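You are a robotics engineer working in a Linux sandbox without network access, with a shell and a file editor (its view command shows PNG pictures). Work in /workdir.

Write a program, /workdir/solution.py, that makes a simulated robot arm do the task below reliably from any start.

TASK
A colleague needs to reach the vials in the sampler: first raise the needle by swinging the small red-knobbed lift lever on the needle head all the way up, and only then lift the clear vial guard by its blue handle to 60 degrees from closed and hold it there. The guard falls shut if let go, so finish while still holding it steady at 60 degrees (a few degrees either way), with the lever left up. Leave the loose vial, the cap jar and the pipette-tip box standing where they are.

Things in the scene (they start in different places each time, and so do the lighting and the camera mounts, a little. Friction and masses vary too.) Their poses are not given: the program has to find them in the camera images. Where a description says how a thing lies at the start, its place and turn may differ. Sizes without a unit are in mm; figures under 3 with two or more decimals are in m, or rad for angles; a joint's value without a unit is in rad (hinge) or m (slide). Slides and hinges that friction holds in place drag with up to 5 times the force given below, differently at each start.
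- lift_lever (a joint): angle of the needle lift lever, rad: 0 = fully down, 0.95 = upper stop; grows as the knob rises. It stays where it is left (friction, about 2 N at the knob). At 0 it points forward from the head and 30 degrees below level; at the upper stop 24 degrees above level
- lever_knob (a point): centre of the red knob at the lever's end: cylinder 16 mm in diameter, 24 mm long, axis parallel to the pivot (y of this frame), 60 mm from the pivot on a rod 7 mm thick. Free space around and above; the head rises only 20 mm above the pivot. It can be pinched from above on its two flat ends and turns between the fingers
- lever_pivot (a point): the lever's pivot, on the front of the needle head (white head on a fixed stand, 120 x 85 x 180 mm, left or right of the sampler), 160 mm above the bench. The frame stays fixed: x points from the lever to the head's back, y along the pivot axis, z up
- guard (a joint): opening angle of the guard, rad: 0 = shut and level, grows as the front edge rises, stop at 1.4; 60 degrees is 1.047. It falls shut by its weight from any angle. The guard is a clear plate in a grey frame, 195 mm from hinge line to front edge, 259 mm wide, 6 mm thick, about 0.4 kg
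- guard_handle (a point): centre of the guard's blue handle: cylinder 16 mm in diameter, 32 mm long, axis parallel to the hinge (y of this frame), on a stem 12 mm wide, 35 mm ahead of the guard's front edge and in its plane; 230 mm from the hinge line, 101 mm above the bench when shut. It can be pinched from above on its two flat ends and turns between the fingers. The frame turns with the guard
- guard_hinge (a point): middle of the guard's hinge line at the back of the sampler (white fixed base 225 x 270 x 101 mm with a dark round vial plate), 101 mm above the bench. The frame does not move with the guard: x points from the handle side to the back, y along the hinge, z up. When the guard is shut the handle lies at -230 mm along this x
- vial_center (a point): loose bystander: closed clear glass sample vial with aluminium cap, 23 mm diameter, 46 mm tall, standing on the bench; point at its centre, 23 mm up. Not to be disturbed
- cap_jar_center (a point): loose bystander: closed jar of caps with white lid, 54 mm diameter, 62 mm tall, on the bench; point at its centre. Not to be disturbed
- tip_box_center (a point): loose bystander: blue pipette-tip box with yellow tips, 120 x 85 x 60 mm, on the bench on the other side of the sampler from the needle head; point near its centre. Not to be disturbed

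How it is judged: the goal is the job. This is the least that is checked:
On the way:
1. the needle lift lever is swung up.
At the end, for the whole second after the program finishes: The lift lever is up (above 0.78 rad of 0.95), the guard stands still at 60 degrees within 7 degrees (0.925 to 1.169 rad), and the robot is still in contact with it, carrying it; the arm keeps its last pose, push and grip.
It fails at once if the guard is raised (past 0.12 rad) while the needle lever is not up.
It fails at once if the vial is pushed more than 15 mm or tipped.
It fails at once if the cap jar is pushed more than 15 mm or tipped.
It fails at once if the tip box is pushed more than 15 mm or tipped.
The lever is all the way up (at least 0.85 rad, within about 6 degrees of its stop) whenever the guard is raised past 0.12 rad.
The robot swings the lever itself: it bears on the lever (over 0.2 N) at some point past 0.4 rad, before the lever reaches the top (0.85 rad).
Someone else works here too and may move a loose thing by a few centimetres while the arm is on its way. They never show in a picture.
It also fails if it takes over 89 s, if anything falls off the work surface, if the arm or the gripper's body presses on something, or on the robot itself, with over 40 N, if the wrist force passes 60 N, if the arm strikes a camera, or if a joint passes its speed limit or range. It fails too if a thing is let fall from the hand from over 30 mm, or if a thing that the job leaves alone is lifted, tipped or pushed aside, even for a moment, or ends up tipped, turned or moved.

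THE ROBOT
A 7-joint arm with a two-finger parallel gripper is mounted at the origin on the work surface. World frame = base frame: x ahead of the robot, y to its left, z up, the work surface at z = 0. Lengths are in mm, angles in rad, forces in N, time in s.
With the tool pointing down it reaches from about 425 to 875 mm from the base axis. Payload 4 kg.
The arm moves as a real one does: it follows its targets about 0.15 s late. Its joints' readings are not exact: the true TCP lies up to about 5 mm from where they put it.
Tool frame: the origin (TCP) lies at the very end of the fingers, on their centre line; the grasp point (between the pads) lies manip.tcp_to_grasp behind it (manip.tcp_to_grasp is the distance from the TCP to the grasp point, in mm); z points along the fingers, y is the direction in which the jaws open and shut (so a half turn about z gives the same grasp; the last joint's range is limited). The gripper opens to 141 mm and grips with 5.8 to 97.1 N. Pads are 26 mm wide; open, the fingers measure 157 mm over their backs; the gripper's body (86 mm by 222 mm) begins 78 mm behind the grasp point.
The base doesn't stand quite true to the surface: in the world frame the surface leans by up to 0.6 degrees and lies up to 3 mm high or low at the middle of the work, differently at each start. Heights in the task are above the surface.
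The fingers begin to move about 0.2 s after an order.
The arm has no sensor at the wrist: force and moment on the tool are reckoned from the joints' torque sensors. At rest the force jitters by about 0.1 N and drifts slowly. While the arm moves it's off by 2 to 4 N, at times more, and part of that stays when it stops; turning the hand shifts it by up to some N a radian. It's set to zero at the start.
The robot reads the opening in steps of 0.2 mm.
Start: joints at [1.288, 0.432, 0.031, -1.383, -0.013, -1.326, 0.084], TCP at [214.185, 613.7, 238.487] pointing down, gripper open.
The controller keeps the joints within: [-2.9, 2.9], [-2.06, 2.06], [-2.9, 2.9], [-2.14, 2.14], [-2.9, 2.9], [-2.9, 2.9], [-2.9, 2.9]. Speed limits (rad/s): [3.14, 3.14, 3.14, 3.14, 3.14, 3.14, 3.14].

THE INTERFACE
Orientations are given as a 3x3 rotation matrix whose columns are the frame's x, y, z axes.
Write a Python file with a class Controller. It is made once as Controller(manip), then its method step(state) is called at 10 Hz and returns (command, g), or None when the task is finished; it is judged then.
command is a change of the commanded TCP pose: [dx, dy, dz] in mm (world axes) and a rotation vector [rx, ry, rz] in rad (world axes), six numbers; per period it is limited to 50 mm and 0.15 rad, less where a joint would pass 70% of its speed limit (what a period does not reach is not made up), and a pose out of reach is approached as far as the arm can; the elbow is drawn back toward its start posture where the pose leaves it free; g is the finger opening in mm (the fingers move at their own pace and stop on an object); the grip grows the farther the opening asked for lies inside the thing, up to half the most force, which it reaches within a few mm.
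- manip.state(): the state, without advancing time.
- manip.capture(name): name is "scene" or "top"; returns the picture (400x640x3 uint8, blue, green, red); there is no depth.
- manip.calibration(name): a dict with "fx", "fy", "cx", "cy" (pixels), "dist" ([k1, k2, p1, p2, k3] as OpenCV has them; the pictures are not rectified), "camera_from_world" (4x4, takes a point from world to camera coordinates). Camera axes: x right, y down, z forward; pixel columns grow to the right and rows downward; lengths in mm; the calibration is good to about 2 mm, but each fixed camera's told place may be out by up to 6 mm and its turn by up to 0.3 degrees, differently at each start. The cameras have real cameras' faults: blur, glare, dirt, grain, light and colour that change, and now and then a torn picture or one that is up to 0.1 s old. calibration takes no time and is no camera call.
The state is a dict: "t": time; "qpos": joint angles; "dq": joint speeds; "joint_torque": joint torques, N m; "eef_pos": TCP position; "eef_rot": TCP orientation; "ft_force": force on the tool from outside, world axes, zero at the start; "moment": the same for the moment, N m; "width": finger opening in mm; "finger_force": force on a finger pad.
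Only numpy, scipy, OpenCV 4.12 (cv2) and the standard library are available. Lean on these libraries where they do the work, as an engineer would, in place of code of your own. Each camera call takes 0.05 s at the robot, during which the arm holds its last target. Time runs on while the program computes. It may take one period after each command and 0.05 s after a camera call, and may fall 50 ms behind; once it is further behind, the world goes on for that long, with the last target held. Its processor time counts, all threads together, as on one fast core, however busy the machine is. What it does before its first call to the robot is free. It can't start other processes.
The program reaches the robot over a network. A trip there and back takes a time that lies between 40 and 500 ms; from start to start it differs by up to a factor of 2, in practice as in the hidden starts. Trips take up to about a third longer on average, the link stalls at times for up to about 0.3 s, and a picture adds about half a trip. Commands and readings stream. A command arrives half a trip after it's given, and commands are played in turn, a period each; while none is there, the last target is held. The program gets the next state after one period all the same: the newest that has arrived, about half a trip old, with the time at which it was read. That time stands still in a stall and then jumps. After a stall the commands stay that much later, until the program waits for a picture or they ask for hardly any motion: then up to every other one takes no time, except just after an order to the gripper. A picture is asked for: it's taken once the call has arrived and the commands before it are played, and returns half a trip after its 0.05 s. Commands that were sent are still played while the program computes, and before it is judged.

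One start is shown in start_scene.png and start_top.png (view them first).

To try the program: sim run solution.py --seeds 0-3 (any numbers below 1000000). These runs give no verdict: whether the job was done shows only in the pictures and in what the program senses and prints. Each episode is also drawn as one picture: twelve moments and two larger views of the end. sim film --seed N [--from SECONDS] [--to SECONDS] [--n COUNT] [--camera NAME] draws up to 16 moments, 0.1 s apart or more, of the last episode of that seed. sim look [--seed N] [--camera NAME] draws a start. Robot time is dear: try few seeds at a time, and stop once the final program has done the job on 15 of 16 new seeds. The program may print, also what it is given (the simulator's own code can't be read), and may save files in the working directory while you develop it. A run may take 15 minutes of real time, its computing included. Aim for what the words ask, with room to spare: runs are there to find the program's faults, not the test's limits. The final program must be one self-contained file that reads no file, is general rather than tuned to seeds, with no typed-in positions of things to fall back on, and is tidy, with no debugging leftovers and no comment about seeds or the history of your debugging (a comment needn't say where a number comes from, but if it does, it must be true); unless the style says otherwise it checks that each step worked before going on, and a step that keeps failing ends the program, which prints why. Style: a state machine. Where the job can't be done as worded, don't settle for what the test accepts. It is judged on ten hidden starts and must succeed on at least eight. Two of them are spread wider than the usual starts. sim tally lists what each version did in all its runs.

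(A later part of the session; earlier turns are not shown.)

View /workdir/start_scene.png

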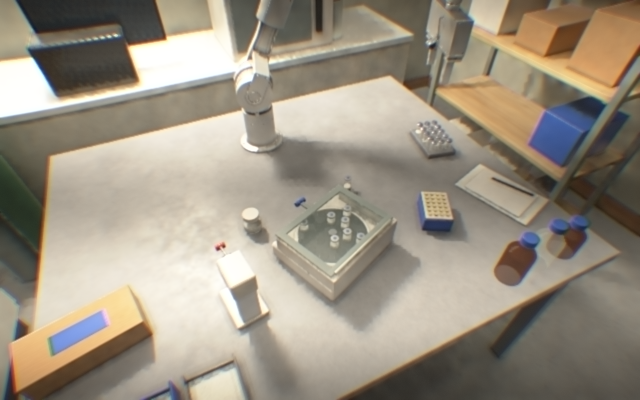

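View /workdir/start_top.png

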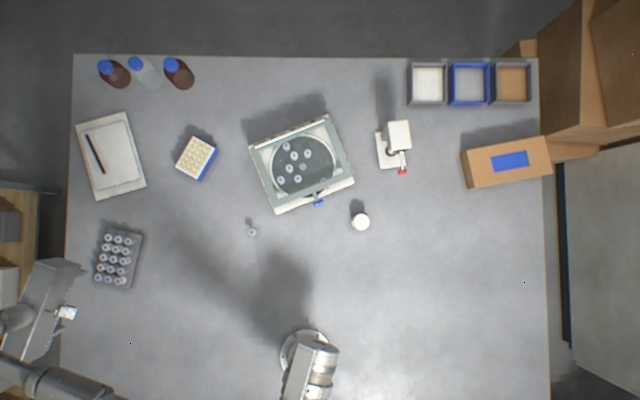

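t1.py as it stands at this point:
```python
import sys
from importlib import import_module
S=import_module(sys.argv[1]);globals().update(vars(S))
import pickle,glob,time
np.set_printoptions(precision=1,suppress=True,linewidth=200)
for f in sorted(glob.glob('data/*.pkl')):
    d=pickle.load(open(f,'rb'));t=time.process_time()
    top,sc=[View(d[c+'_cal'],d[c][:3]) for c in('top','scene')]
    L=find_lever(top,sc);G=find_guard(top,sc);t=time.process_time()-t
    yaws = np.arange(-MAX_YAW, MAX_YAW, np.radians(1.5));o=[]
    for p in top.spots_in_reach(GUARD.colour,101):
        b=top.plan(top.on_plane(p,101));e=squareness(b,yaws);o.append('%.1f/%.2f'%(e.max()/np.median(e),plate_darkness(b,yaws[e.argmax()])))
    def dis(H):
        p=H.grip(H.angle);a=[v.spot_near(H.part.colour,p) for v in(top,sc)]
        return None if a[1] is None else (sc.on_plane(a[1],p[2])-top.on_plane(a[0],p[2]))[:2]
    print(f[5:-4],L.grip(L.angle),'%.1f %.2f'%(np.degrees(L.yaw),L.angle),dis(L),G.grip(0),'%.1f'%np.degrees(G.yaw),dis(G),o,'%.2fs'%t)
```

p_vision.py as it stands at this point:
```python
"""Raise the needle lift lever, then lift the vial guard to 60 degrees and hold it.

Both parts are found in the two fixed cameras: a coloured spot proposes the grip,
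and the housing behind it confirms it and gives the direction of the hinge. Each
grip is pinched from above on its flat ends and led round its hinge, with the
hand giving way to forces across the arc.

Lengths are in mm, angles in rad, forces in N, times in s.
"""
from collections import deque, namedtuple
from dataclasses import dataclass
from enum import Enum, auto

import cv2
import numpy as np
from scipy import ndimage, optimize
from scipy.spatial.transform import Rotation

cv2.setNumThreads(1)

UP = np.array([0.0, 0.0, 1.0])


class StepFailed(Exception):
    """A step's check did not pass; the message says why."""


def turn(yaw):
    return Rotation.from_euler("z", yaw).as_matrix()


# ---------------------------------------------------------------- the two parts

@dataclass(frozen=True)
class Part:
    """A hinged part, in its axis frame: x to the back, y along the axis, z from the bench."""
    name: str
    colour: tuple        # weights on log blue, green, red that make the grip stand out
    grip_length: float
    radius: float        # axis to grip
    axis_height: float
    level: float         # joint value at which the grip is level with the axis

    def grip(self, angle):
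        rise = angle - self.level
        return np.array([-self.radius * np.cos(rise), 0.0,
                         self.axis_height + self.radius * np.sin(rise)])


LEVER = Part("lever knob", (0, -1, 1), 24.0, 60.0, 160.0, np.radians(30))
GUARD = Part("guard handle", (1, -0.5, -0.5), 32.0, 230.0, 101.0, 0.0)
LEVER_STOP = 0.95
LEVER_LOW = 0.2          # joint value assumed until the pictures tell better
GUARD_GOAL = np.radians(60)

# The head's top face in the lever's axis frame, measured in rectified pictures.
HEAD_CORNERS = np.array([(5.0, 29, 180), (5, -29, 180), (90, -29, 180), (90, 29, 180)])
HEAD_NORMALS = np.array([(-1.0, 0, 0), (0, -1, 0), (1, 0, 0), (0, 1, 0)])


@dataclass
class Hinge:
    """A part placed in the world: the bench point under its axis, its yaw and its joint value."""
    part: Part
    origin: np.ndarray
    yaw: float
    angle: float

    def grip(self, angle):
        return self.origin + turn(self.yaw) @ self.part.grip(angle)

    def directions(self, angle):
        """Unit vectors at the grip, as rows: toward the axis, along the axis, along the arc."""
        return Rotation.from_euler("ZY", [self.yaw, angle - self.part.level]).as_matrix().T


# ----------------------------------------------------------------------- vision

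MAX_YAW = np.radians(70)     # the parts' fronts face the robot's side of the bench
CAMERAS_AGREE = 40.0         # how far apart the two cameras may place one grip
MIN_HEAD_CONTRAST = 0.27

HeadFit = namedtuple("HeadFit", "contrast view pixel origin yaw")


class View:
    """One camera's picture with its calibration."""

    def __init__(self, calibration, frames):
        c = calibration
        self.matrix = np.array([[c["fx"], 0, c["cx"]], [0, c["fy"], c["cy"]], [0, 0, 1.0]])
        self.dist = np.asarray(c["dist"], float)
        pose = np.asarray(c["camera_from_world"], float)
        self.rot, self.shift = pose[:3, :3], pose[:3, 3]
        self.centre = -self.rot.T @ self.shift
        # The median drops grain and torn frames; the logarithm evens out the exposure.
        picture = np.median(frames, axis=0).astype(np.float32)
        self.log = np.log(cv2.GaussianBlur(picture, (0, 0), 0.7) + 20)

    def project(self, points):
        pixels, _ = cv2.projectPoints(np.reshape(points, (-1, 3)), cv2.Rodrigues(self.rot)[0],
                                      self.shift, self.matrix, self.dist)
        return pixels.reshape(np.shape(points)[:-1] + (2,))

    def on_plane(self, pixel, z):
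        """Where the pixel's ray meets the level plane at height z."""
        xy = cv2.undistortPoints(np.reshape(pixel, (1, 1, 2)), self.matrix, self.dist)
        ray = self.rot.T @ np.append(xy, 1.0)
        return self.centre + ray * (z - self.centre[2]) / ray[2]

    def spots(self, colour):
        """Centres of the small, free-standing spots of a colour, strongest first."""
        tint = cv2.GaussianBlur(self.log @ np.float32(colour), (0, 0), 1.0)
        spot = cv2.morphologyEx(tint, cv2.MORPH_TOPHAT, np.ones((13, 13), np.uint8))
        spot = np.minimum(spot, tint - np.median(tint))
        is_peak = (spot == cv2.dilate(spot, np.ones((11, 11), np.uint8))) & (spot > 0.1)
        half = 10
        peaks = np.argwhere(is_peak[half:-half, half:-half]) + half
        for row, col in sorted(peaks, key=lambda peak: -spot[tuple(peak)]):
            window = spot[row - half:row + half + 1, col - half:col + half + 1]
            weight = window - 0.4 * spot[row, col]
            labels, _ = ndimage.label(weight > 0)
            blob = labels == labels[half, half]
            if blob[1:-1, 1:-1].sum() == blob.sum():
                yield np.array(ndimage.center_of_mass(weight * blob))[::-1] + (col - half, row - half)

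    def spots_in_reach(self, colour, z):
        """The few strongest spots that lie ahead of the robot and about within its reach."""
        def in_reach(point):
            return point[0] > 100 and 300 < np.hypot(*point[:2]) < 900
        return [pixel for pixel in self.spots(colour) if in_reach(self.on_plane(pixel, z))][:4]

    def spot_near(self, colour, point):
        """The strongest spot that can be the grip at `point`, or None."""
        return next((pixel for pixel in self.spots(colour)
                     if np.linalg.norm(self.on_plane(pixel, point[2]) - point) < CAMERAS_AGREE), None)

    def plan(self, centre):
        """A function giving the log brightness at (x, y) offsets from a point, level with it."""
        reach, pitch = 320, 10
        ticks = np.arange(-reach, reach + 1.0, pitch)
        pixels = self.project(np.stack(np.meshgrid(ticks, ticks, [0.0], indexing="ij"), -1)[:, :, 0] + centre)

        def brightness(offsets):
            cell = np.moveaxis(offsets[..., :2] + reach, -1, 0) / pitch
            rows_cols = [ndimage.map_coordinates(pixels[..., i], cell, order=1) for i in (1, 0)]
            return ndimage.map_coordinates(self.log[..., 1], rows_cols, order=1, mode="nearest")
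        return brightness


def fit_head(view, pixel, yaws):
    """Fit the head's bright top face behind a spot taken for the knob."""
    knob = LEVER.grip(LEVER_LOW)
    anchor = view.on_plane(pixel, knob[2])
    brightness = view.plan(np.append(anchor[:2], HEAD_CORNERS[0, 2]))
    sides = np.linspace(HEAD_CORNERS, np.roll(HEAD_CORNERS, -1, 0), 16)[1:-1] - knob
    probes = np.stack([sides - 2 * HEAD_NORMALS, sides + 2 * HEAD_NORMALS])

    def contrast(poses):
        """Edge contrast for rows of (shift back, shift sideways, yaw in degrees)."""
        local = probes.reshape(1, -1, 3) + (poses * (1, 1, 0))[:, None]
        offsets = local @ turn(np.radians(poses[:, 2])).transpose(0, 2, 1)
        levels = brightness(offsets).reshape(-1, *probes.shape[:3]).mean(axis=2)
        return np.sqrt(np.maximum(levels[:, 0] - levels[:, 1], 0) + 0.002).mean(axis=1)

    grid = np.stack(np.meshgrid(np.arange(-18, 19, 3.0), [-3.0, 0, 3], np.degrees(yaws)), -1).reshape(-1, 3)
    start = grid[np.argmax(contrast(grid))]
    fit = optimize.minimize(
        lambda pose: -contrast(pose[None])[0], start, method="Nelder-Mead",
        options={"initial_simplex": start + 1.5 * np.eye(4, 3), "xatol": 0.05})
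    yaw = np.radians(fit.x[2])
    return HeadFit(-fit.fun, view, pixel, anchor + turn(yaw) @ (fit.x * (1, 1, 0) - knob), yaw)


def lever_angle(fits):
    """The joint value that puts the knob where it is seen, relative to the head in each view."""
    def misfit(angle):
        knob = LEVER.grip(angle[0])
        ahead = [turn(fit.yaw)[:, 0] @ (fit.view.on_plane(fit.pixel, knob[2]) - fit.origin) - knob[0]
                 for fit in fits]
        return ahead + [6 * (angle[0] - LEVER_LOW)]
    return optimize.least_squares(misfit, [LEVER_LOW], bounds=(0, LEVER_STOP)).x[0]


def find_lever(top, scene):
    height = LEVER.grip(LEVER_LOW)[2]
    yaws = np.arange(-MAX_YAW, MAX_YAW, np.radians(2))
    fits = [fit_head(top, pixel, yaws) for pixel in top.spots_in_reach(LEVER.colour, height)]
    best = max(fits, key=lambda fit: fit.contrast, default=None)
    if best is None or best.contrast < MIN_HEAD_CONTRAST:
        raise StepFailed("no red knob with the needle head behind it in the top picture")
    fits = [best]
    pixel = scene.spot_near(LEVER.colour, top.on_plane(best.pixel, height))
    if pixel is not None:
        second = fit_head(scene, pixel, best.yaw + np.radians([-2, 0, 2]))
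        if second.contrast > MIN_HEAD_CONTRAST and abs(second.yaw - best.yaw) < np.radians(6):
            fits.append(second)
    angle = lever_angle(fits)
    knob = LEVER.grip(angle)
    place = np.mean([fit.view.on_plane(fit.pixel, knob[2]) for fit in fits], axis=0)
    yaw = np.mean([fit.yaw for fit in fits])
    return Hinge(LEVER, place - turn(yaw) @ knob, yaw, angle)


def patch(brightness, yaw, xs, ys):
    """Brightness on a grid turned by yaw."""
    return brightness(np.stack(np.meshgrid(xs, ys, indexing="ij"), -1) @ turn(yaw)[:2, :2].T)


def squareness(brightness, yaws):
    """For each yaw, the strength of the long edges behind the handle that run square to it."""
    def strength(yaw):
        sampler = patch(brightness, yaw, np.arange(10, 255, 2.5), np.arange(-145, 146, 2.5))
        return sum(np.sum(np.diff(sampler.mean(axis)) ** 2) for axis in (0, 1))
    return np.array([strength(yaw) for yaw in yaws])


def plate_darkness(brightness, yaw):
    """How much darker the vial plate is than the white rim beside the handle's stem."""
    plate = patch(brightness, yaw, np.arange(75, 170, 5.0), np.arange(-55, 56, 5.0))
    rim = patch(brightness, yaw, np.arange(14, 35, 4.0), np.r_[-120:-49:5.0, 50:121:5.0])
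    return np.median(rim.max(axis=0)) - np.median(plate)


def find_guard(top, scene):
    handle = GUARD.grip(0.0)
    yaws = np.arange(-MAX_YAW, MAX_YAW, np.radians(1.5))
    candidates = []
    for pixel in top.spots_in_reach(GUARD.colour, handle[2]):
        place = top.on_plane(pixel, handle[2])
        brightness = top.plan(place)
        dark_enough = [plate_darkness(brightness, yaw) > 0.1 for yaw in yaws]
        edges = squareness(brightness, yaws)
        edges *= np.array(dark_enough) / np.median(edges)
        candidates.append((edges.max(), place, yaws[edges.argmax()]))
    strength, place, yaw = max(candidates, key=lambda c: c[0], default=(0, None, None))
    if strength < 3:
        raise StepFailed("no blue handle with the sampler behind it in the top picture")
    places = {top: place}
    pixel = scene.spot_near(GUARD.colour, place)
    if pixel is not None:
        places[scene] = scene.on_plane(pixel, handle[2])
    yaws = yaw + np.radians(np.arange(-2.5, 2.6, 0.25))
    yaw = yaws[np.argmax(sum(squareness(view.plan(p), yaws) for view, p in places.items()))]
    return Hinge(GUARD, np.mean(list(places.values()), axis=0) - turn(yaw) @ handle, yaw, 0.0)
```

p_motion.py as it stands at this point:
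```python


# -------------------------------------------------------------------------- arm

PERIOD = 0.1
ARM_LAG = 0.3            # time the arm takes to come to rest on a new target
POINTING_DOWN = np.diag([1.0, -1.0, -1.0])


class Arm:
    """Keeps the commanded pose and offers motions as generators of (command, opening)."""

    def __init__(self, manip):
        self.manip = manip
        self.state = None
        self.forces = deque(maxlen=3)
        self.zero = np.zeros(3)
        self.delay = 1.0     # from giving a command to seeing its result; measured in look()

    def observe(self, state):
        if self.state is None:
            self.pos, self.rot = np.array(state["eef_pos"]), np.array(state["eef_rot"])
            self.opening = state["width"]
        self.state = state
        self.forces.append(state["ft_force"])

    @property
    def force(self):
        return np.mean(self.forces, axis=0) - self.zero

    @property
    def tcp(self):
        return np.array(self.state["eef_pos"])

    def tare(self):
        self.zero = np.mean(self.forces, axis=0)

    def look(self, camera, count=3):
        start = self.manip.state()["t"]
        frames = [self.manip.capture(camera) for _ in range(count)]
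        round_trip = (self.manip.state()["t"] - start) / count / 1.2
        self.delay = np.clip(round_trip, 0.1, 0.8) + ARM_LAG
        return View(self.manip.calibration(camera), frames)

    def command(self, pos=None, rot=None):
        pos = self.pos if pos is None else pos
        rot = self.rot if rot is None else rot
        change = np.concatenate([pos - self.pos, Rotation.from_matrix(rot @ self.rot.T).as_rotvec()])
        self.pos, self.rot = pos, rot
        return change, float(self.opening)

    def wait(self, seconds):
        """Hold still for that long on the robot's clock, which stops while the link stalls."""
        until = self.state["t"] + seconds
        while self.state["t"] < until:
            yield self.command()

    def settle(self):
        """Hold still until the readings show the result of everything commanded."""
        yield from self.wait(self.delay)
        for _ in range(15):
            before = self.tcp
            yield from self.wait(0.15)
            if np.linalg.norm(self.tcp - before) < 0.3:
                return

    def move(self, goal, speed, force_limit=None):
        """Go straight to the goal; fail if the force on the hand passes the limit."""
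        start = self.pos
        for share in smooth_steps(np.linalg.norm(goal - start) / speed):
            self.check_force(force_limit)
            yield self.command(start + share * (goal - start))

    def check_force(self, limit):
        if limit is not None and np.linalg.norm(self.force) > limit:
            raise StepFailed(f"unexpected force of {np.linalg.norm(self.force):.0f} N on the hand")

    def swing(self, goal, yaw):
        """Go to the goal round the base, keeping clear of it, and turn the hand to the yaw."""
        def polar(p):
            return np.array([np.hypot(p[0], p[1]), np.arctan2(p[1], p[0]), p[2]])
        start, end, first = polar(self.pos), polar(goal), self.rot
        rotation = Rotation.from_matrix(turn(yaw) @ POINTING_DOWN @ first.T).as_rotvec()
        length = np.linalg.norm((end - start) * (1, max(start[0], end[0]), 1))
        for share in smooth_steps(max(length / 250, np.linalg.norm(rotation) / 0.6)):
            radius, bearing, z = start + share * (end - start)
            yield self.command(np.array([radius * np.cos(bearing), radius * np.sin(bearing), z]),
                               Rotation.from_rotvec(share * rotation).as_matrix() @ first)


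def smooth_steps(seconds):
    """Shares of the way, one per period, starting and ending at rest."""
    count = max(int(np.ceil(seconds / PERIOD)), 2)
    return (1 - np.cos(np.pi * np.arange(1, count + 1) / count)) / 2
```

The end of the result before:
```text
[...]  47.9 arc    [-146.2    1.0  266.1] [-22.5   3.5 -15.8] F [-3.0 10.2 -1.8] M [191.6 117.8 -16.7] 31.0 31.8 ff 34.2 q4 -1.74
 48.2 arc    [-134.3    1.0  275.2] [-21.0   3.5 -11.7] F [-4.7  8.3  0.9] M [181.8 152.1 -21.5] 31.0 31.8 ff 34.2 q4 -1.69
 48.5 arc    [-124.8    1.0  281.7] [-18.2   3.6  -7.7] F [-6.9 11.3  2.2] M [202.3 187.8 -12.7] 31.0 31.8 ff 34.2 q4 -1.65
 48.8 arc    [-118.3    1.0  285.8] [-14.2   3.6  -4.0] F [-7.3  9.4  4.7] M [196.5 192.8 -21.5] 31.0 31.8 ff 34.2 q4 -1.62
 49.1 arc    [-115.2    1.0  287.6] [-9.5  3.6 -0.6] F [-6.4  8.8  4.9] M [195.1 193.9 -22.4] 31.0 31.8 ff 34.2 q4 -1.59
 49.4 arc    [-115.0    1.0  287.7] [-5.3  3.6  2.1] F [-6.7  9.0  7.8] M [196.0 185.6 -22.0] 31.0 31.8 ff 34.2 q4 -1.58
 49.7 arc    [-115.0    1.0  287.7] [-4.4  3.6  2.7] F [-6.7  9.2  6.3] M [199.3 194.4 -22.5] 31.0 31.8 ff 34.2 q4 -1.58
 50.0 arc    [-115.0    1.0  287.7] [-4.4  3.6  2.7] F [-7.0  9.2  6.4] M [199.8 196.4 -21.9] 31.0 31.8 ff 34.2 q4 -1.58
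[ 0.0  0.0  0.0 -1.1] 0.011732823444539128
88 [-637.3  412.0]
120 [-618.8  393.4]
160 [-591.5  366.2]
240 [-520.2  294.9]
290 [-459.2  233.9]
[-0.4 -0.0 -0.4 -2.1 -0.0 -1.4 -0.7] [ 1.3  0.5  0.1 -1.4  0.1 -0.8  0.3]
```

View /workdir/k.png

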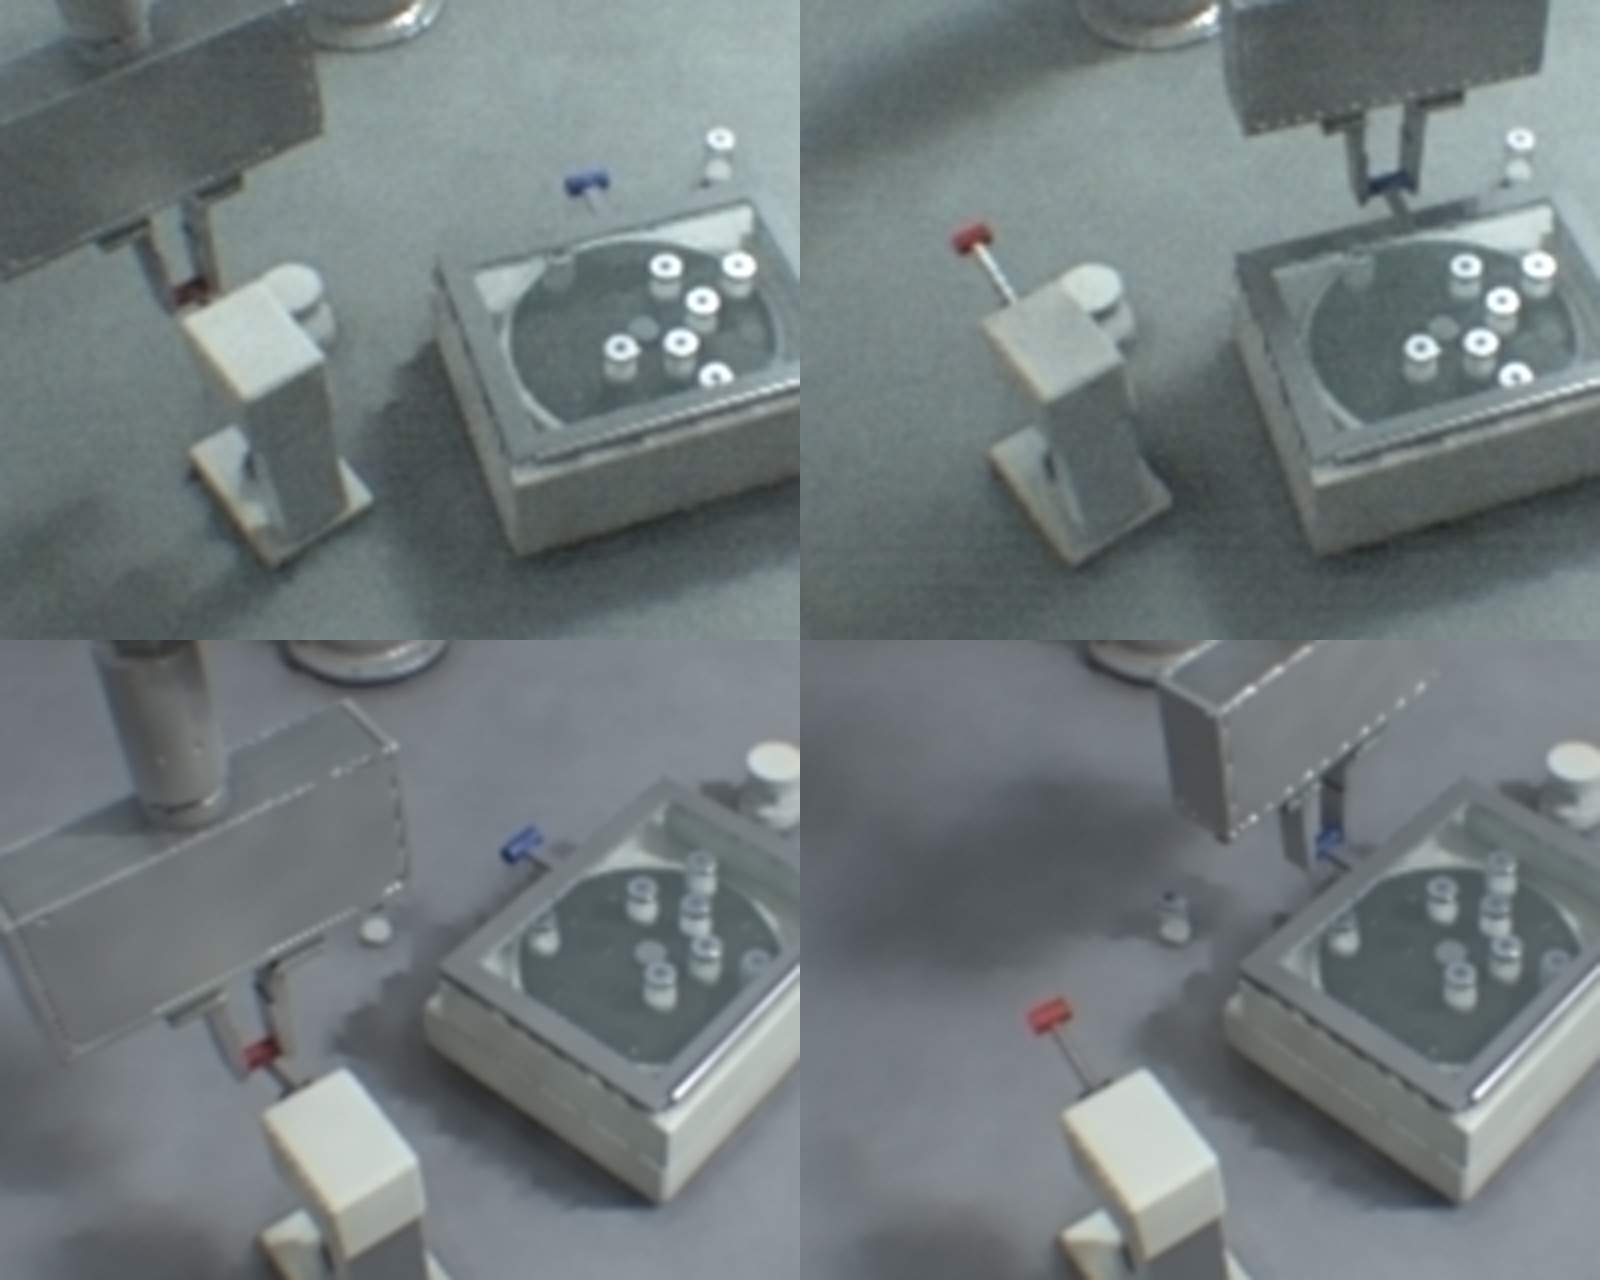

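```bash
cd /workdir; python3 - <<'E'
s=open('p_vision.py').read()
a=s.index('def lever_angle(');b=s.index('def patch(')
s=s[:a]+'''def find_head(views):
    """The needle head's pose as each camera that shows it well sees it."""
    top, scene = views["top"], views["scene"]
    height = LEVER.grip(LEVER_LOW)[2]
    yaws = np.arange(-MAX_YAW, MAX_YAW, np.radians(2))
    fits = [fit_head(top, pixel, yaws) for pixel in top.spots_in_reach(LEVER.colour, height)]
    best = max(fits, key=lambda fit: fit.contrast, default=None)
    if best is None or best.contrast < MIN_HEAD_CONTRAST:
        raise StepFailed("no red knob with the needle head behind it in the top picture")
    heads = {"top": best}
    knob = best.origin + turn(best.yaw) @ LEVER.grip(LEVER_LOW)
    pixel = scene.spot_near(LEVER.colour, knob)
    if pixel is not None:
        second = fit_head(scene, pixel, best.yaw + np.radians([-2, 0, 2]))
        if second.contrast > MIN_HEAD_CONTRAST and abs(second.yaw - best.yaw) < np.radians(6):
            heads["scene"] = second
    return heads


def find_lever(views, heads, expected):
    """Place the lever from the knob's spots; None if no camera shows the knob.

    The joint value comes from where the knob lies relative to the head in the same
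    camera, which cancels that camera's calibration error.
    """
    angles = np.linspace(0, LEVER_STOP + 0.1, 106)
    arc = np.array([LEVER.grip(angle) for angle in angles])
    cost = (3 * (angles - expected)) ** 2
    seen = {}
    for camera, head in heads.items():
        for pixel in views[camera].spots(LEVER.colour):
            places = views[camera].on_plane(pixel, arc[:, 2:])
            miss = ((places - head.origin) @ turn(head.yaw) - arc) * (1, 0.5, 0)
            if np.linalg.norm(miss, axis=1).min() < 7:
                cost += np.sum(miss ** 2, axis=1)
                seen[camera] = places
                break
    if not seen:
        return None
    best = np.argmin(cost)
    place = np.mean([places[best] for places in seen.values()], axis=0)
    yaw = np.mean([head.yaw for head in heads.values()])
    return Hinge(LEVER, place - turn(yaw) @ arc[best], yaw, angles[best])


'''+s[b:]
s=s.replace('"contrast view pixel origin yaw"','"contrast origin yaw"').replace("HeadFit(-fit.fun, view, pixel, ","HeadFit(-fit.fun, ")
s=s.replace('def find_guard(top, scene):\n','def find_guard(views):\n    """Place the shut guard from the handle\'s spots and the sampler\'s edges."""\n    top, scene = views["top"], views["scene"]\n')
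s=s.replace("MIN_HEAD_CONTRAST = 0.27\n","MIN_HEAD_CONTRAST = 0.27\nMIN_PLATE_DARKNESS = 0.1\nMIN_SQUARENESS = 2.5         # best yaw's edge strength over the median yaw's\n").replace("yaw) > 0.1 for","yaw) > MIN_PLATE_DARKNESS for").replace("strength < 3:","strength < MIN_SQUARENESS:")
s=s.replace('''    def directions(self''','''    def angle_at(self, point):
        """The joint value that brings the grip nearest to the point."""
        x, _, z = (point - self.origin) @ turn(self.yaw)
        return np.arctan2(z - self.part.axis_height, -x) + self.part.level

    def directions(self''')
s+='''

# -------------------------------------------------------------------------- arm

PERIOD = 0.1
DELAY = 0.8              # from giving a command to reading its result, at the longest
POINTING_DOWN = np.diag([1.0, -1.0, -1.0])


def smooth_steps(seconds):
    """Shares of the way, one per period, starting and ending at rest."""
    count = max(int(np.ceil(seconds / PERIOD)), 2)
    return (1 - np.cos(np.pi * np.arange(1, count + 1) / count)) / 2


class Arm:
    """Keeps the commanded pose and offers motions as generators of (command, opening)."""

    def __init__(self, state):
        self.pos, self.rot = np.array(state["eef_pos"]), np.array(state["eef_rot"])
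        self.opening = state["width"]
        self.state = state
        self.forces = deque(maxlen=3)
        self.zero = np.zeros(3)

    def observe(self, state):
        self.state = state
        self.forces.append(state["ft_force"])

    @property
    def force(self):
        return np.mean(self.forces, axis=0) - self.zero

    @property
    def tcp(self):
        return np.array(self.state["eef_pos"])

    def rezero(self):
        """At rest and touching nothing: drop the offsets of force and position that have built up."""
        self.zero = np.mean(self.forces, axis=0)
        self.pos = self.tcp

    def check_force(self, limit):
        force = np.linalg.norm(self.force)
        if force > limit:
            raise StepFailed(f"unexpected force of {force:.0f} N on the hand")

    def command(self, pos=None, rot=None):
        pos = self.pos if pos is None else pos
        rot = self.rot if rot is None else rot
        change = np.concatenate([pos - self.pos, Rotation.from_matrix(rot @ self.rot.T).as_rotvec()])
        self.pos, self.rot = pos, rot
        return change, float(self.opening)

    def wait(self, seconds):
        """Hold still for that long by the readings' clock, which stops while the link stalls."""
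        until = self.state["t"] + seconds
        while self.state["t"] < until:
            yield self.command()

    def settle(self):
        """Hold still until the readings show arm and fingers at rest."""
        yield from self.wait(DELAY - 0.2)
        for _ in range(10):
            tcp, width = self.tcp, self.state["width"]
            yield from self.wait(0.15)
            if np.linalg.norm(self.tcp - tcp) < 0.4 and abs(self.state["width"] - width) < 0.5:
                return

    def move(self, goal, speed, force_limit=np.inf):
        """Go straight to the goal."""
        start = self.pos
        for share in smooth_steps(np.linalg.norm(goal - start) / speed):
            self.check_force(force_limit)
            yield self.command(start + share * (goal - start))

    def travel(self, goal, rot):
        """Go to the pose on an arc round the base, which keeps the hand within reach."""
        def polar(p):
            return np.array([np.hypot(p[0], p[1]), np.arctan2(p[1], p[0]), p[2]])
        start, end, first = polar(self.pos), polar(goal), self.rot
        rotation = Rotation.from_matrix(rot @ first.T).as_rotvec()
        length = np.linalg.norm((end - start) * (1, max(start[0], end[0]), 1))
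        for share in smooth_steps(max(length / 280, np.linalg.norm(rotation) / 0.6)):
            radius, bearing, z = start + share * (end - start)
            yield self.command(np.array([radius * np.cos(bearing), radius * np.sin(bearing), z]),
                               Rotation.from_rotvec(share * rotation).as_matrix() @ first)


class Pinch:
    """A grip held between the fingers, to be led round its hinge."""

    GIVE = 0.02          # mm per period that the hand yields for each N across the arc
    FORCE_LIMIT = 38.0

    def __init__(self, arm, hinge):
        self.arm, self.hinge = arm, hinge
        self.angle = hinge.angle                               # as commanded
        self.tcp_from_grip = arm.tcp - hinge.grip(hinge.angle)

    @property
    def reached(self):
        """The joint value by the arm's readings."""
        return self.hinge.angle_at(self.arm.tcp - self.tcp_from_grip)

    @property
    def resistance(self):
        """The force against opening."""
        return -self.arm.force @ self.hinge.directions(self.angle)[2]

    @property
    def is_held(self):
        state = self.arm.state
        return abs(state["width"] - self.hinge.part.grip_length) < 3 and state["finger_force"] > 10

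    def check(self):
        if not self.is_held:
            raise StepFailed(f"the {self.hinge.part.name} is not between the fingers")

    def step_to(self, angle):
        """The command that leads the grip to this joint value."""
        across = self.hinge.directions(angle)[:2]
        give = self.GIVE * across.T @ across @ self.arm.force
        shift = self.hinge.grip(angle) - self.hinge.grip(self.angle)
        self.angle = angle
        return self.arm.command(self.arm.pos + shift + give)

    def lead(self, angles):
        """Lead the grip through the joint values, one per period, watching hold and force."""
        for angle in angles:
            self.check()
            self.arm.check_force(self.FORCE_LIMIT)
            yield self.step_to(angle)

    def sweep(self, goal, speed):
        """Joint values from the commanded one to the goal, at a mean speed of the grip."""
        seconds = abs(goal - self.angle) * self.hinge.part.radius / speed
        return self.angle + (goal - self.angle) * smooth_steps(seconds)


# ---------------------------------------------------------------- state machine

TRAVEL_HEIGHT = 245.0    # of the TCP: clear of the head and the raised knob
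CLEARANCE = 20.0         # between each finger and the grip on the way down
EXTRA_DEPTH = 2.0
NEAREST_UPRIGHT = 435.0  # nearer to the base than this, the hand leans to spare the elbow
MAX_LEAN = 0.17
STOP_FORCE = 9.0         # rise in resistance that marks the lever's stop
# Where to aim on each try at a part, relative to where its grip is seen (back, sideways, up).
AIMS = np.array([(0.0, 0, 0), (7, 0, -3), (-7, 0, -3)])


class State(Enum):
    LOOK = auto()
    HOVER = auto()
    CHECK_LEVER = auto()
    DESCEND = auto()
    PINCH = auto()
    RAISE_LEVER = auto()
    RELEASE = auto()
    LIFT_GUARD = auto()
    RECOVER = auto()
    DONE = auto()
    GAVE_UP = auto()


class Controller:
    """LOOK, HOVER, DESCEND, PINCH, RAISE_LEVER, RELEASE for the lever, then
    HOVER, CHECK_LEVER, DESCEND, PINCH, LIFT_GUARD for the guard.

    Each state's method yields commands and returns the next state. A failed check
    leads to RECOVER and from there back to LOOK, until the tries are used up.
    """

    def __init__(self, manip):
        self.manip = manip
        self.arm = self.home = None
        self.heads = None
        self.hinges = {}
        self.part = LEVER
        self.pinch = None
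        self.failures = {LEVER: 0, GUARD: 0}
        self.handlers = {
            State.LOOK: self.look, State.HOVER: self.hover, State.CHECK_LEVER: self.check_lever,
            State.DESCEND: self.descend, State.PINCH: self.close_fingers,
            State.RAISE_LEVER: self.raise_lever, State.RELEASE: self.release,
            State.LIFT_GUARD: self.lift_guard, State.RECOVER: self.recover}
        self.state = State.LOOK
        self.commands = self.run()

    def step(self, state):
        if self.arm is None:
            self.arm = Arm(state)
            self.home = self.arm.pos, self.arm.rot
        self.arm.observe(state)
        return next(self.commands, None)

    def run(self):
        while self.state in self.handlers:
            try:
                self.state = yield from self.handlers[self.state]()
            except StepFailed as failure:
                print(f"{self.state.name} failed: {failure}")
                self.failures[self.part] += 1
                self.state = State.RECOVER

    # Helpers

    @property
    def hinge(self):
        return self.hinges[self.part]

    def take_views(self):
        return {camera: View(self.manip.calibration(camera), [self.manip.capture(camera) for _ in range(3)])
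                for camera in ("top", "scene")}

    def grasp_pose(self):
        """TCP position and orientation for pinching the current part."""
        hinge = self.hinge
        grip = hinge.grip(hinge.angle) + turn(hinge.yaw) @ AIMS[self.failures[self.part]]
        lean = np.clip((NEAREST_UPRIGHT - np.hypot(*grip[:2])) / 350, 0, MAX_LEAN)
        rot = Rotation.from_euler("ZY", [hinge.yaw, lean]).as_matrix() @ POINTING_DOWN
        return grip + (self.manip.tcp_to_grasp + EXTRA_DEPTH) * rot[:, 2], rot

    def let_go_and_rise(self):
        arm = self.arm
        self.pinch = None
        arm.opening = self.part.grip_length + 2 * CLEARANCE
        yield from arm.settle()
        yield from arm.move(np.append(arm.pos[:2], TRAVEL_HEIGHT), 80)

    # States

    def look(self):
        views = self.take_views()
        yield self.arm.command()
        if self.part is LEVER:
            self.heads = self.heads or find_head(views)
            self.hinges[LEVER] = find_lever(views, self.heads, LEVER_LOW)
            if self.hinges[LEVER] is None:
                raise StepFailed("the lever's knob is not on its arc in either picture")
        self.hinges[GUARD] = find_guard(views)
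        return State.HOVER

    def hover(self):
        arm = self.arm
        goal, rot = self.grasp_pose()
        above = np.append(goal[:2], TRAVEL_HEIGHT)
        arm.opening = self.part.grip_length + 2 * CLEARANCE
        yield from arm.travel(above, rot)
        yield from arm.settle()
        arm.rezero()
        if np.linalg.norm(arm.tcp - above) > 20:
            raise StepFailed(f"the hand cannot get above the {self.part.name}")
        return State.DESCEND if self.part is LEVER else State.CHECK_LEVER

    def check_lever(self):
        """The stop was felt; unless the arm hides the knob, also see that the lever stayed up."""
        lever = find_lever(self.take_views(), self.heads, LEVER_STOP)
        yield self.arm.command()
        if lever is not None and lever.angle < LEVER_STOP - 0.15:
            self.part = LEVER
            raise StepFailed(f"the lever is seen at only {lever.angle:.2f} rad")
        return State.DESCEND

    def descend(self):
        arm = self.arm
        goal, _ = self.grasp_pose()
        yield from arm.move(goal + 35 * UP, 80, force_limit=14)
        yield from arm.move(goal, 25, force_limit=12)
        yield from arm.settle()
        arm.check_force(10)
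        if np.linalg.norm(arm.tcp - goal) > 6:
            raise StepFailed(f"the hand stopped short of the {self.part.name}")
        arm.rezero()
        return State.PINCH

    def close_fingers(self):
        """Close slowly, so that the hand can centre itself on the finger that touches first."""
        arm = self.arm
        self.pinch = Pinch(arm, self.hinge)
        shut = self.part.grip_length - 2
        for opening in [*np.linspace(shut + 30, shut, 20), *[shut] * 10]:
            arm.opening = opening
            arm.check_force(Pinch.FORCE_LIMIT)
            yield self.pinch.step_to(self.pinch.angle)
        yield from arm.settle()
        self.pinch.check()
        return State.RAISE_LEVER if self.part is LEVER else State.LIFT_GUARD

    def raise_lever(self):
        """Swing most of the way, learning the lever's drag, then creep on until the stop is felt."""
        pinch = self.pinch
        drags = deque(maxlen=12)
        for command in pinch.lead(pinch.sweep(max(LEVER_STOP - 0.05, pinch.angle), 14)):
            drags.append(pinch.resistance)
            yield command
        at_stop = max(np.median(drags), 3.0) + STOP_FORCE
        for command in pinch.lead(np.arange(pinch.angle, LEVER_STOP + 0.55, 0.5 / LEVER.radius)):
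            yield command
            if pinch.resistance > at_stop:
                break
        yield from self.arm.settle()
        pinch.check()
        if pinch.resistance < at_stop - 3:
            raise StepFailed("the lever's stop was not felt")
        if pinch.reached < LEVER_STOP - 0.2:
            raise StepFailed(f"the lever sticks at {pinch.reached:.2f} rad")
        return State.RELEASE

    def release(self):
        """Ease off to a light push against the stop, so that the hand does not spring away."""
        arm = self.arm
        yield from arm.move(arm.tcp + 2 * self.hinge.directions(LEVER_STOP)[2], 15)
        yield from self.let_go_and_rise()
        if arm.state["width"] < LEVER.grip_length + CLEARANCE:
            raise StepFailed("the fingers did not open")
        self.part = GUARD
        return State.HOVER

    def lift_guard(self):
        pinch = self.pinch
        yield from pinch.lead(pinch.sweep(GUARD_GOAL, 40))
        yield from self.arm.settle()
        for _ in range(3):
            error = GUARD_GOAL - pinch.reached
            if abs(error) < np.radians(0.7):
                break
            yield from pinch.lead(pinch.sweep(pinch.angle + np.clip(error, -0.05, 0.05), 10))
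            yield from self.arm.settle()
        yield from self.arm.wait(0.5)
        pinch.check()
        if abs(pinch.reached - GUARD_GOAL) > np.radians(3):
            raise StepFailed(f"the guard stands at {np.degrees(pinch.reached):.0f} degrees")
        print(f"Lever up; holding the guard at {np.degrees(pinch.reached):.0f} degrees.")
        return State.DONE

    def recover(self):
        """Set the guard down if it is in hand, let go, and clear the cameras' view."""
        arm, pinch = self.arm, self.pinch
        if pinch is not None and self.part is GUARD and pinch.is_held:
            for angle in pinch.sweep(0.0, 50):
                yield pinch.step_to(angle)
            yield from arm.settle()
        yield from self.let_go_and_rise()
        if self.failures[self.part] >= len(AIMS):
            print(f"Giving up after {len(AIMS)} failed tries at the {self.part.name}.")
            return State.GAVE_UP
        yield from arm.travel(*self.home)
        yield from arm.settle()
        return State.LOOK
'''
open('solution.py','w').write(s)
E
cat > devtail.py <<'E'

import pickle as _pk
_C=Controller
class Controller(_C):
    def __init__(s,m):
        super().__init__(m); s.log=[]; s.shots=[]; s.last=None
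        global find_lever
        fl=find_lever
        def spy(v,h,e):
            r=fl(v,h,e); print('  lever seen',None if r is None else round(r.angle,2),{c:(lambda x:None if x is None else round(float(x.angle),2))(fl(v,{c:h[c]},e)) for c in h}); return r
        find_lever=spy
    def take_views(s):
        d={}
        for c in('top','scene'):
            d[c+'_cal']=s.manip.calibration(c); d[c]=[s.manip.capture(c) for _ in range(3)]
        s.shots.append(d)
        return {c:View(d[c+'_cal'],d[c]) for c in('top','scene')}
    def step(s,st):
        p=s.pinch; r=super().step(st); a=s.arm
        if s.state!=s.last:
            x=''
            if s.state==State.HOVER: h=s.hinge; x='%s yaw %.0f'%(h.grip(h.angle).round(),np.degrees(h.yaw))
            if p is not None: x='reached %.3f cmd %.3f res %.1f w %.1f F %s off %s'%(p.reached,p.angle,p.resistance,st['width'],(a.force@turn(p.hinge.yaw)).round(1),((a.tcp-p.tcp_from_grip-p.hinge.grip(p.reached))@p.hinge.directions(p.reached).T)[:2].round(1))
            if s.state not in(State.DESCEND,State.PINCH,State.CHECK_LEVER): print('%.1f'%st['t'],s.state.name,x)
            s.last=s.state
        s.log.append((s.state.name,st,a.pos.copy(),a.force,None if p is None else (p.angle,p.reached,p.resistance)))
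        if r is None:
            end={c:[s.manip.capture(c) for _ in range(3)] for c in('top','scene')}
            n='%d_%d'%tuple(np.round(s.hinges[LEVER].origin[:2])) if s.hinges.get(LEVER) else 'x%d'%(st['t']*10)
            _pk.dump(dict(s.shots[0],log=s.log,shots=s.shots,end=end,hinges=[(h.origin,h.yaw,h.angle) for h in s.hinges.values() if h]),open('/workdir/runs/%s.pkl'%n,'wb')); print('saved',n)
        return r
E
mkdir -p runs; cat > t1.py <<'E'
from solution import *
import pickle,glob,time,sys
np.set_printoptions(precision=1,suppress=True,linewidth=200)
for f in sorted(glob.glob(sys.argv[1]+'/*.pkl')):
    d=pickle.load(open(f,'rb'));t=time.process_time()
    V={c:View(d[c+'_cal'],d[c][:3]) for c in('top','scene')};top,sc=V.values()
    hd=find_head(V);L=find_lever(V,hd,LEVER_LOW);G=find_guard(V);t=time.process_time()-t
    yaws = np.arange(-MAX_YAW, MAX_YAW, np.radians(1.5));o=[]
    for p in top.spots_in_reach(GUARD.colour,101):
        b=top.plan(top.on_plane(p,101));e=squareness(b,yaws);o.append('%.1f/%.2f'%(e.max()/np.median(e),plate_darkness(b,yaws[e.argmax()])))
    def dis(H):
        p=H.grip(H.angle);a=[v.spot_near(H.part.colour,p) for v in(top,sc)]
        return None if a[1] is None else (sc.on_plane(a[1],p[2])-top.on_plane(a[0],p[2]))[:2]
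    print(f[5:-4],L.grip(L.angle),'%.1f %.2f (top only %.2f)'%(np.degrees(L.yaw),L.angle,find_lever(V,{'top':hd['top']},LEVER_LOW).angle),['%.2f'%h.contrast for h in hd.values()],dis(L),G.grip(0),'%.1f'%np.degrees(G.yaw),dis(G),o,'%.2fs'%t)
E
OMP_NUM_THREADS=1 python3 t1.py data && cat solution.py devtail.py > dev.py && sim run dev.py --seeds 0,5,6
```

```text
0_879 [ 577.5 -260.9  146.7] 11.8 0.30 (top only 0.30) ['0.46', '0.46'] [5.1 4.3] [435.6 -24.4 101. ] 25.0 [4.8 2.3] ['6.5/0.54'] 0.63s
1_880 [ 448.2 -382.6  138.7] -3.9 0.16 (top only 0.16) ['0.49', '0.48'] [ 12.8 -13.1] [459.6 -46.7 101. ] 9.7 [  7.9 -12.1] ['9.1/0.43'] 0.61s
2_877 [ 475.1 -279.4  140.9] -10.4 0.20 (top only 0.21) ['0.47', '0.47'] [0.9 5. ] [466.1  -0.8 101. ] -5.3 [-7.8  3.5] ['7.6/0.53'] 0.92s
3_878 [ 433.  -257.   135.9] 12.4 0.11 (top only 0.11) ['0.43', '0.46'] [-11.5  -2.5] [420.1  50.8 101. ] -6.0 [-19.8  -0.4] ['7.2/0.37', '3.4/-0.04', '4.3/-0.00'] 1.77s
4_2526 [ 478.4 -290.9  147.9] -5.2 0.32 (top only 0.25) ['0.50', '0.46'] [-6.8 -5.1] [456.   18.3 101. ] -3.8 [-13.7  -2.5] ['6.0/0.65'] 0.76s
5_2579 [320.  322.8 137.5] 12.0 0.14 (top only 0.13) ['0.36', '0.46'] [-2.2 -4.1] [512.3 100.9 101. ] 22.5 [-1.7 -4.4] ['5.0/0.43'] 0.60s
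6_2582 [553.4 347.1 135.3] -11.5 0.10 (top only 0.12) ['0.50', '0.35'] [ 1.5 -0.3] [486.1  27.3 101. ] -9.3 [-2.   3.1] ['6.3/0.66', '3.3/-0.02', '2.1/0.10'] 1.42s
7_2585 [ 582.7 -242.9  136.4] 25.8 0.12 (top only 0.11) ['0.49', '0.46'] [-5.8  3.8] [476.1 116.  101. ] 8.5 [-9.9 10.4] ['5.4/0.55'] 0.60s
seed 0: ran (51.33 s, 0.56 s of it while the program computed)
  peaks (forces smoothed over 0.04 s; joint_speed as a share of its limit): {'wrist_N': 31.12, 'joint_speed': 0.38}
  printed:
    0.0 LOOK 
      lever seen 0.11 {'top': 0.11, 'scene': 0.11}
    2.5 HOVER [ 433. -257.  136.] yaw 12
    16.1 RAISE_LEVER reached 0.129 cmd 0.112 res -0.6 w 23.8 F [-0.2 -5.7  0.6] off [-0.5 -3.2]
    23.9 RELEASE reached 1.037 cmd 1.192 res 27.9 w 23.8 F [ -7.5  -6.  -29.6] off [-5.7 -3.2]
    26.6 HOVER [420.  51. 101.] yaw -6
      lever seen 1.04 {'top': 0.9, 'scene': 1.05}
    40.0 LIFT_GUARD reached 0.001 cmd 0.001 res 3.4 w 31.6 F [ 2.  -4.7 -3.4] off [ 1.1 -2.2]
    Lever up; holding the guard at 60 degrees.
    47.4 DONE reached 1.053 cmd 1.047 res 4.5 w 31.8 F [-6.9 -2.   3. ] off [-1.8 -3.1]
    saved 487_-245
seed 5: ran (46.62 s, 0.17 s of it while the program computed)
  peaks (forces smoothed over 0.04 s; joint_speed as a share of its limit): {'wrist_N': 35.36, 'joint_speed': 0.34}
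  printed:
    0.0 LOOK 
      lever seen 0.14 {'top': 0.13, 'scene': 0.14}
    1.8 HOVER [320. 323. 138.] yaw 12
    12.4 RAISE_LEVER reached 0.136 cmd 0.142 res -2.0 w 23.8 F [0.4 5.1 2.3] off [-0.1  3.3]
    20.4 RELEASE reached 1.017 cmd 1.217 res 24.1 w 23.8 F [ -6.2   2.8 -26.2] off [-4.   2.9]
    23.9 HOVER [512. 101. 101.] yaw 22
      lever seen 1.03 {'top': 0.91, 'scene': 1.05}
    36.1 LIFT_GUARD reached 0.001 cmd 0.001 res 0.0 w 31.8 F [ 1.1  5.9 -0. ] off [0.2 1.6]
    Lever up; holding the guard at 60 degrees.
    43.5 DONE reached 1.053 cmd 1.047 res 4.7 w 31.8 F [-6.  -2.6  1. ] off [-1.1  0.4]
    saved 375_334
seed 6: ran (48.9 s, 0.37 s of it while the program computed)
  peaks (forces smoothed over 0.04 s; joint_speed as a share of its limit): {'wrist_N': 38.05, 'joint_speed': 0.2}
  printed:
    0.0 LOOK 
      lever seen 0.1 {'top': 0.11, 'scene': 0.09}
    2.1 HOVER [553. 347. 135.] yaw -11
    13.8 RAISE_LEVER reached 0.123 cmd 0.102 res -1.2 w 23.8 F [0.6 4.1 1.5] off [0.2 5.2]
    21.7 RELEASE reached 1.034 cmd 1.192 res 28.0 w 23.8 F [ -5.3   3.2 -31.5] off [-4.2  5.1]
    25.3 HOVER [486.  27. 101.] yaw -9
      lever seen 1.05 {'top': 0.93, 'scene': 1.05}
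    37.8 LIFT_GUARD reached -0.001 cmd 0.001 res 1.7 w 31.8 F [-1.8  3.5 -1.7] off [0.  1.9]
    Lever up; holding the guard at 60 degrees.
    45.2 DONE reached 1.051 cmd 1.047 res 4.2 w 31.8 F [-5.9 -1.8  1.8] off [0.2 1.8]
    saved 607_336
seed 0 drawn, picture: /workdir/pics/film_13_0.png
seed 5 drawn, picture: /workdir/pics/film_13_5.png
seed 6 drawn, picture: /workdir/pics/film_13_6.png
3 run
```

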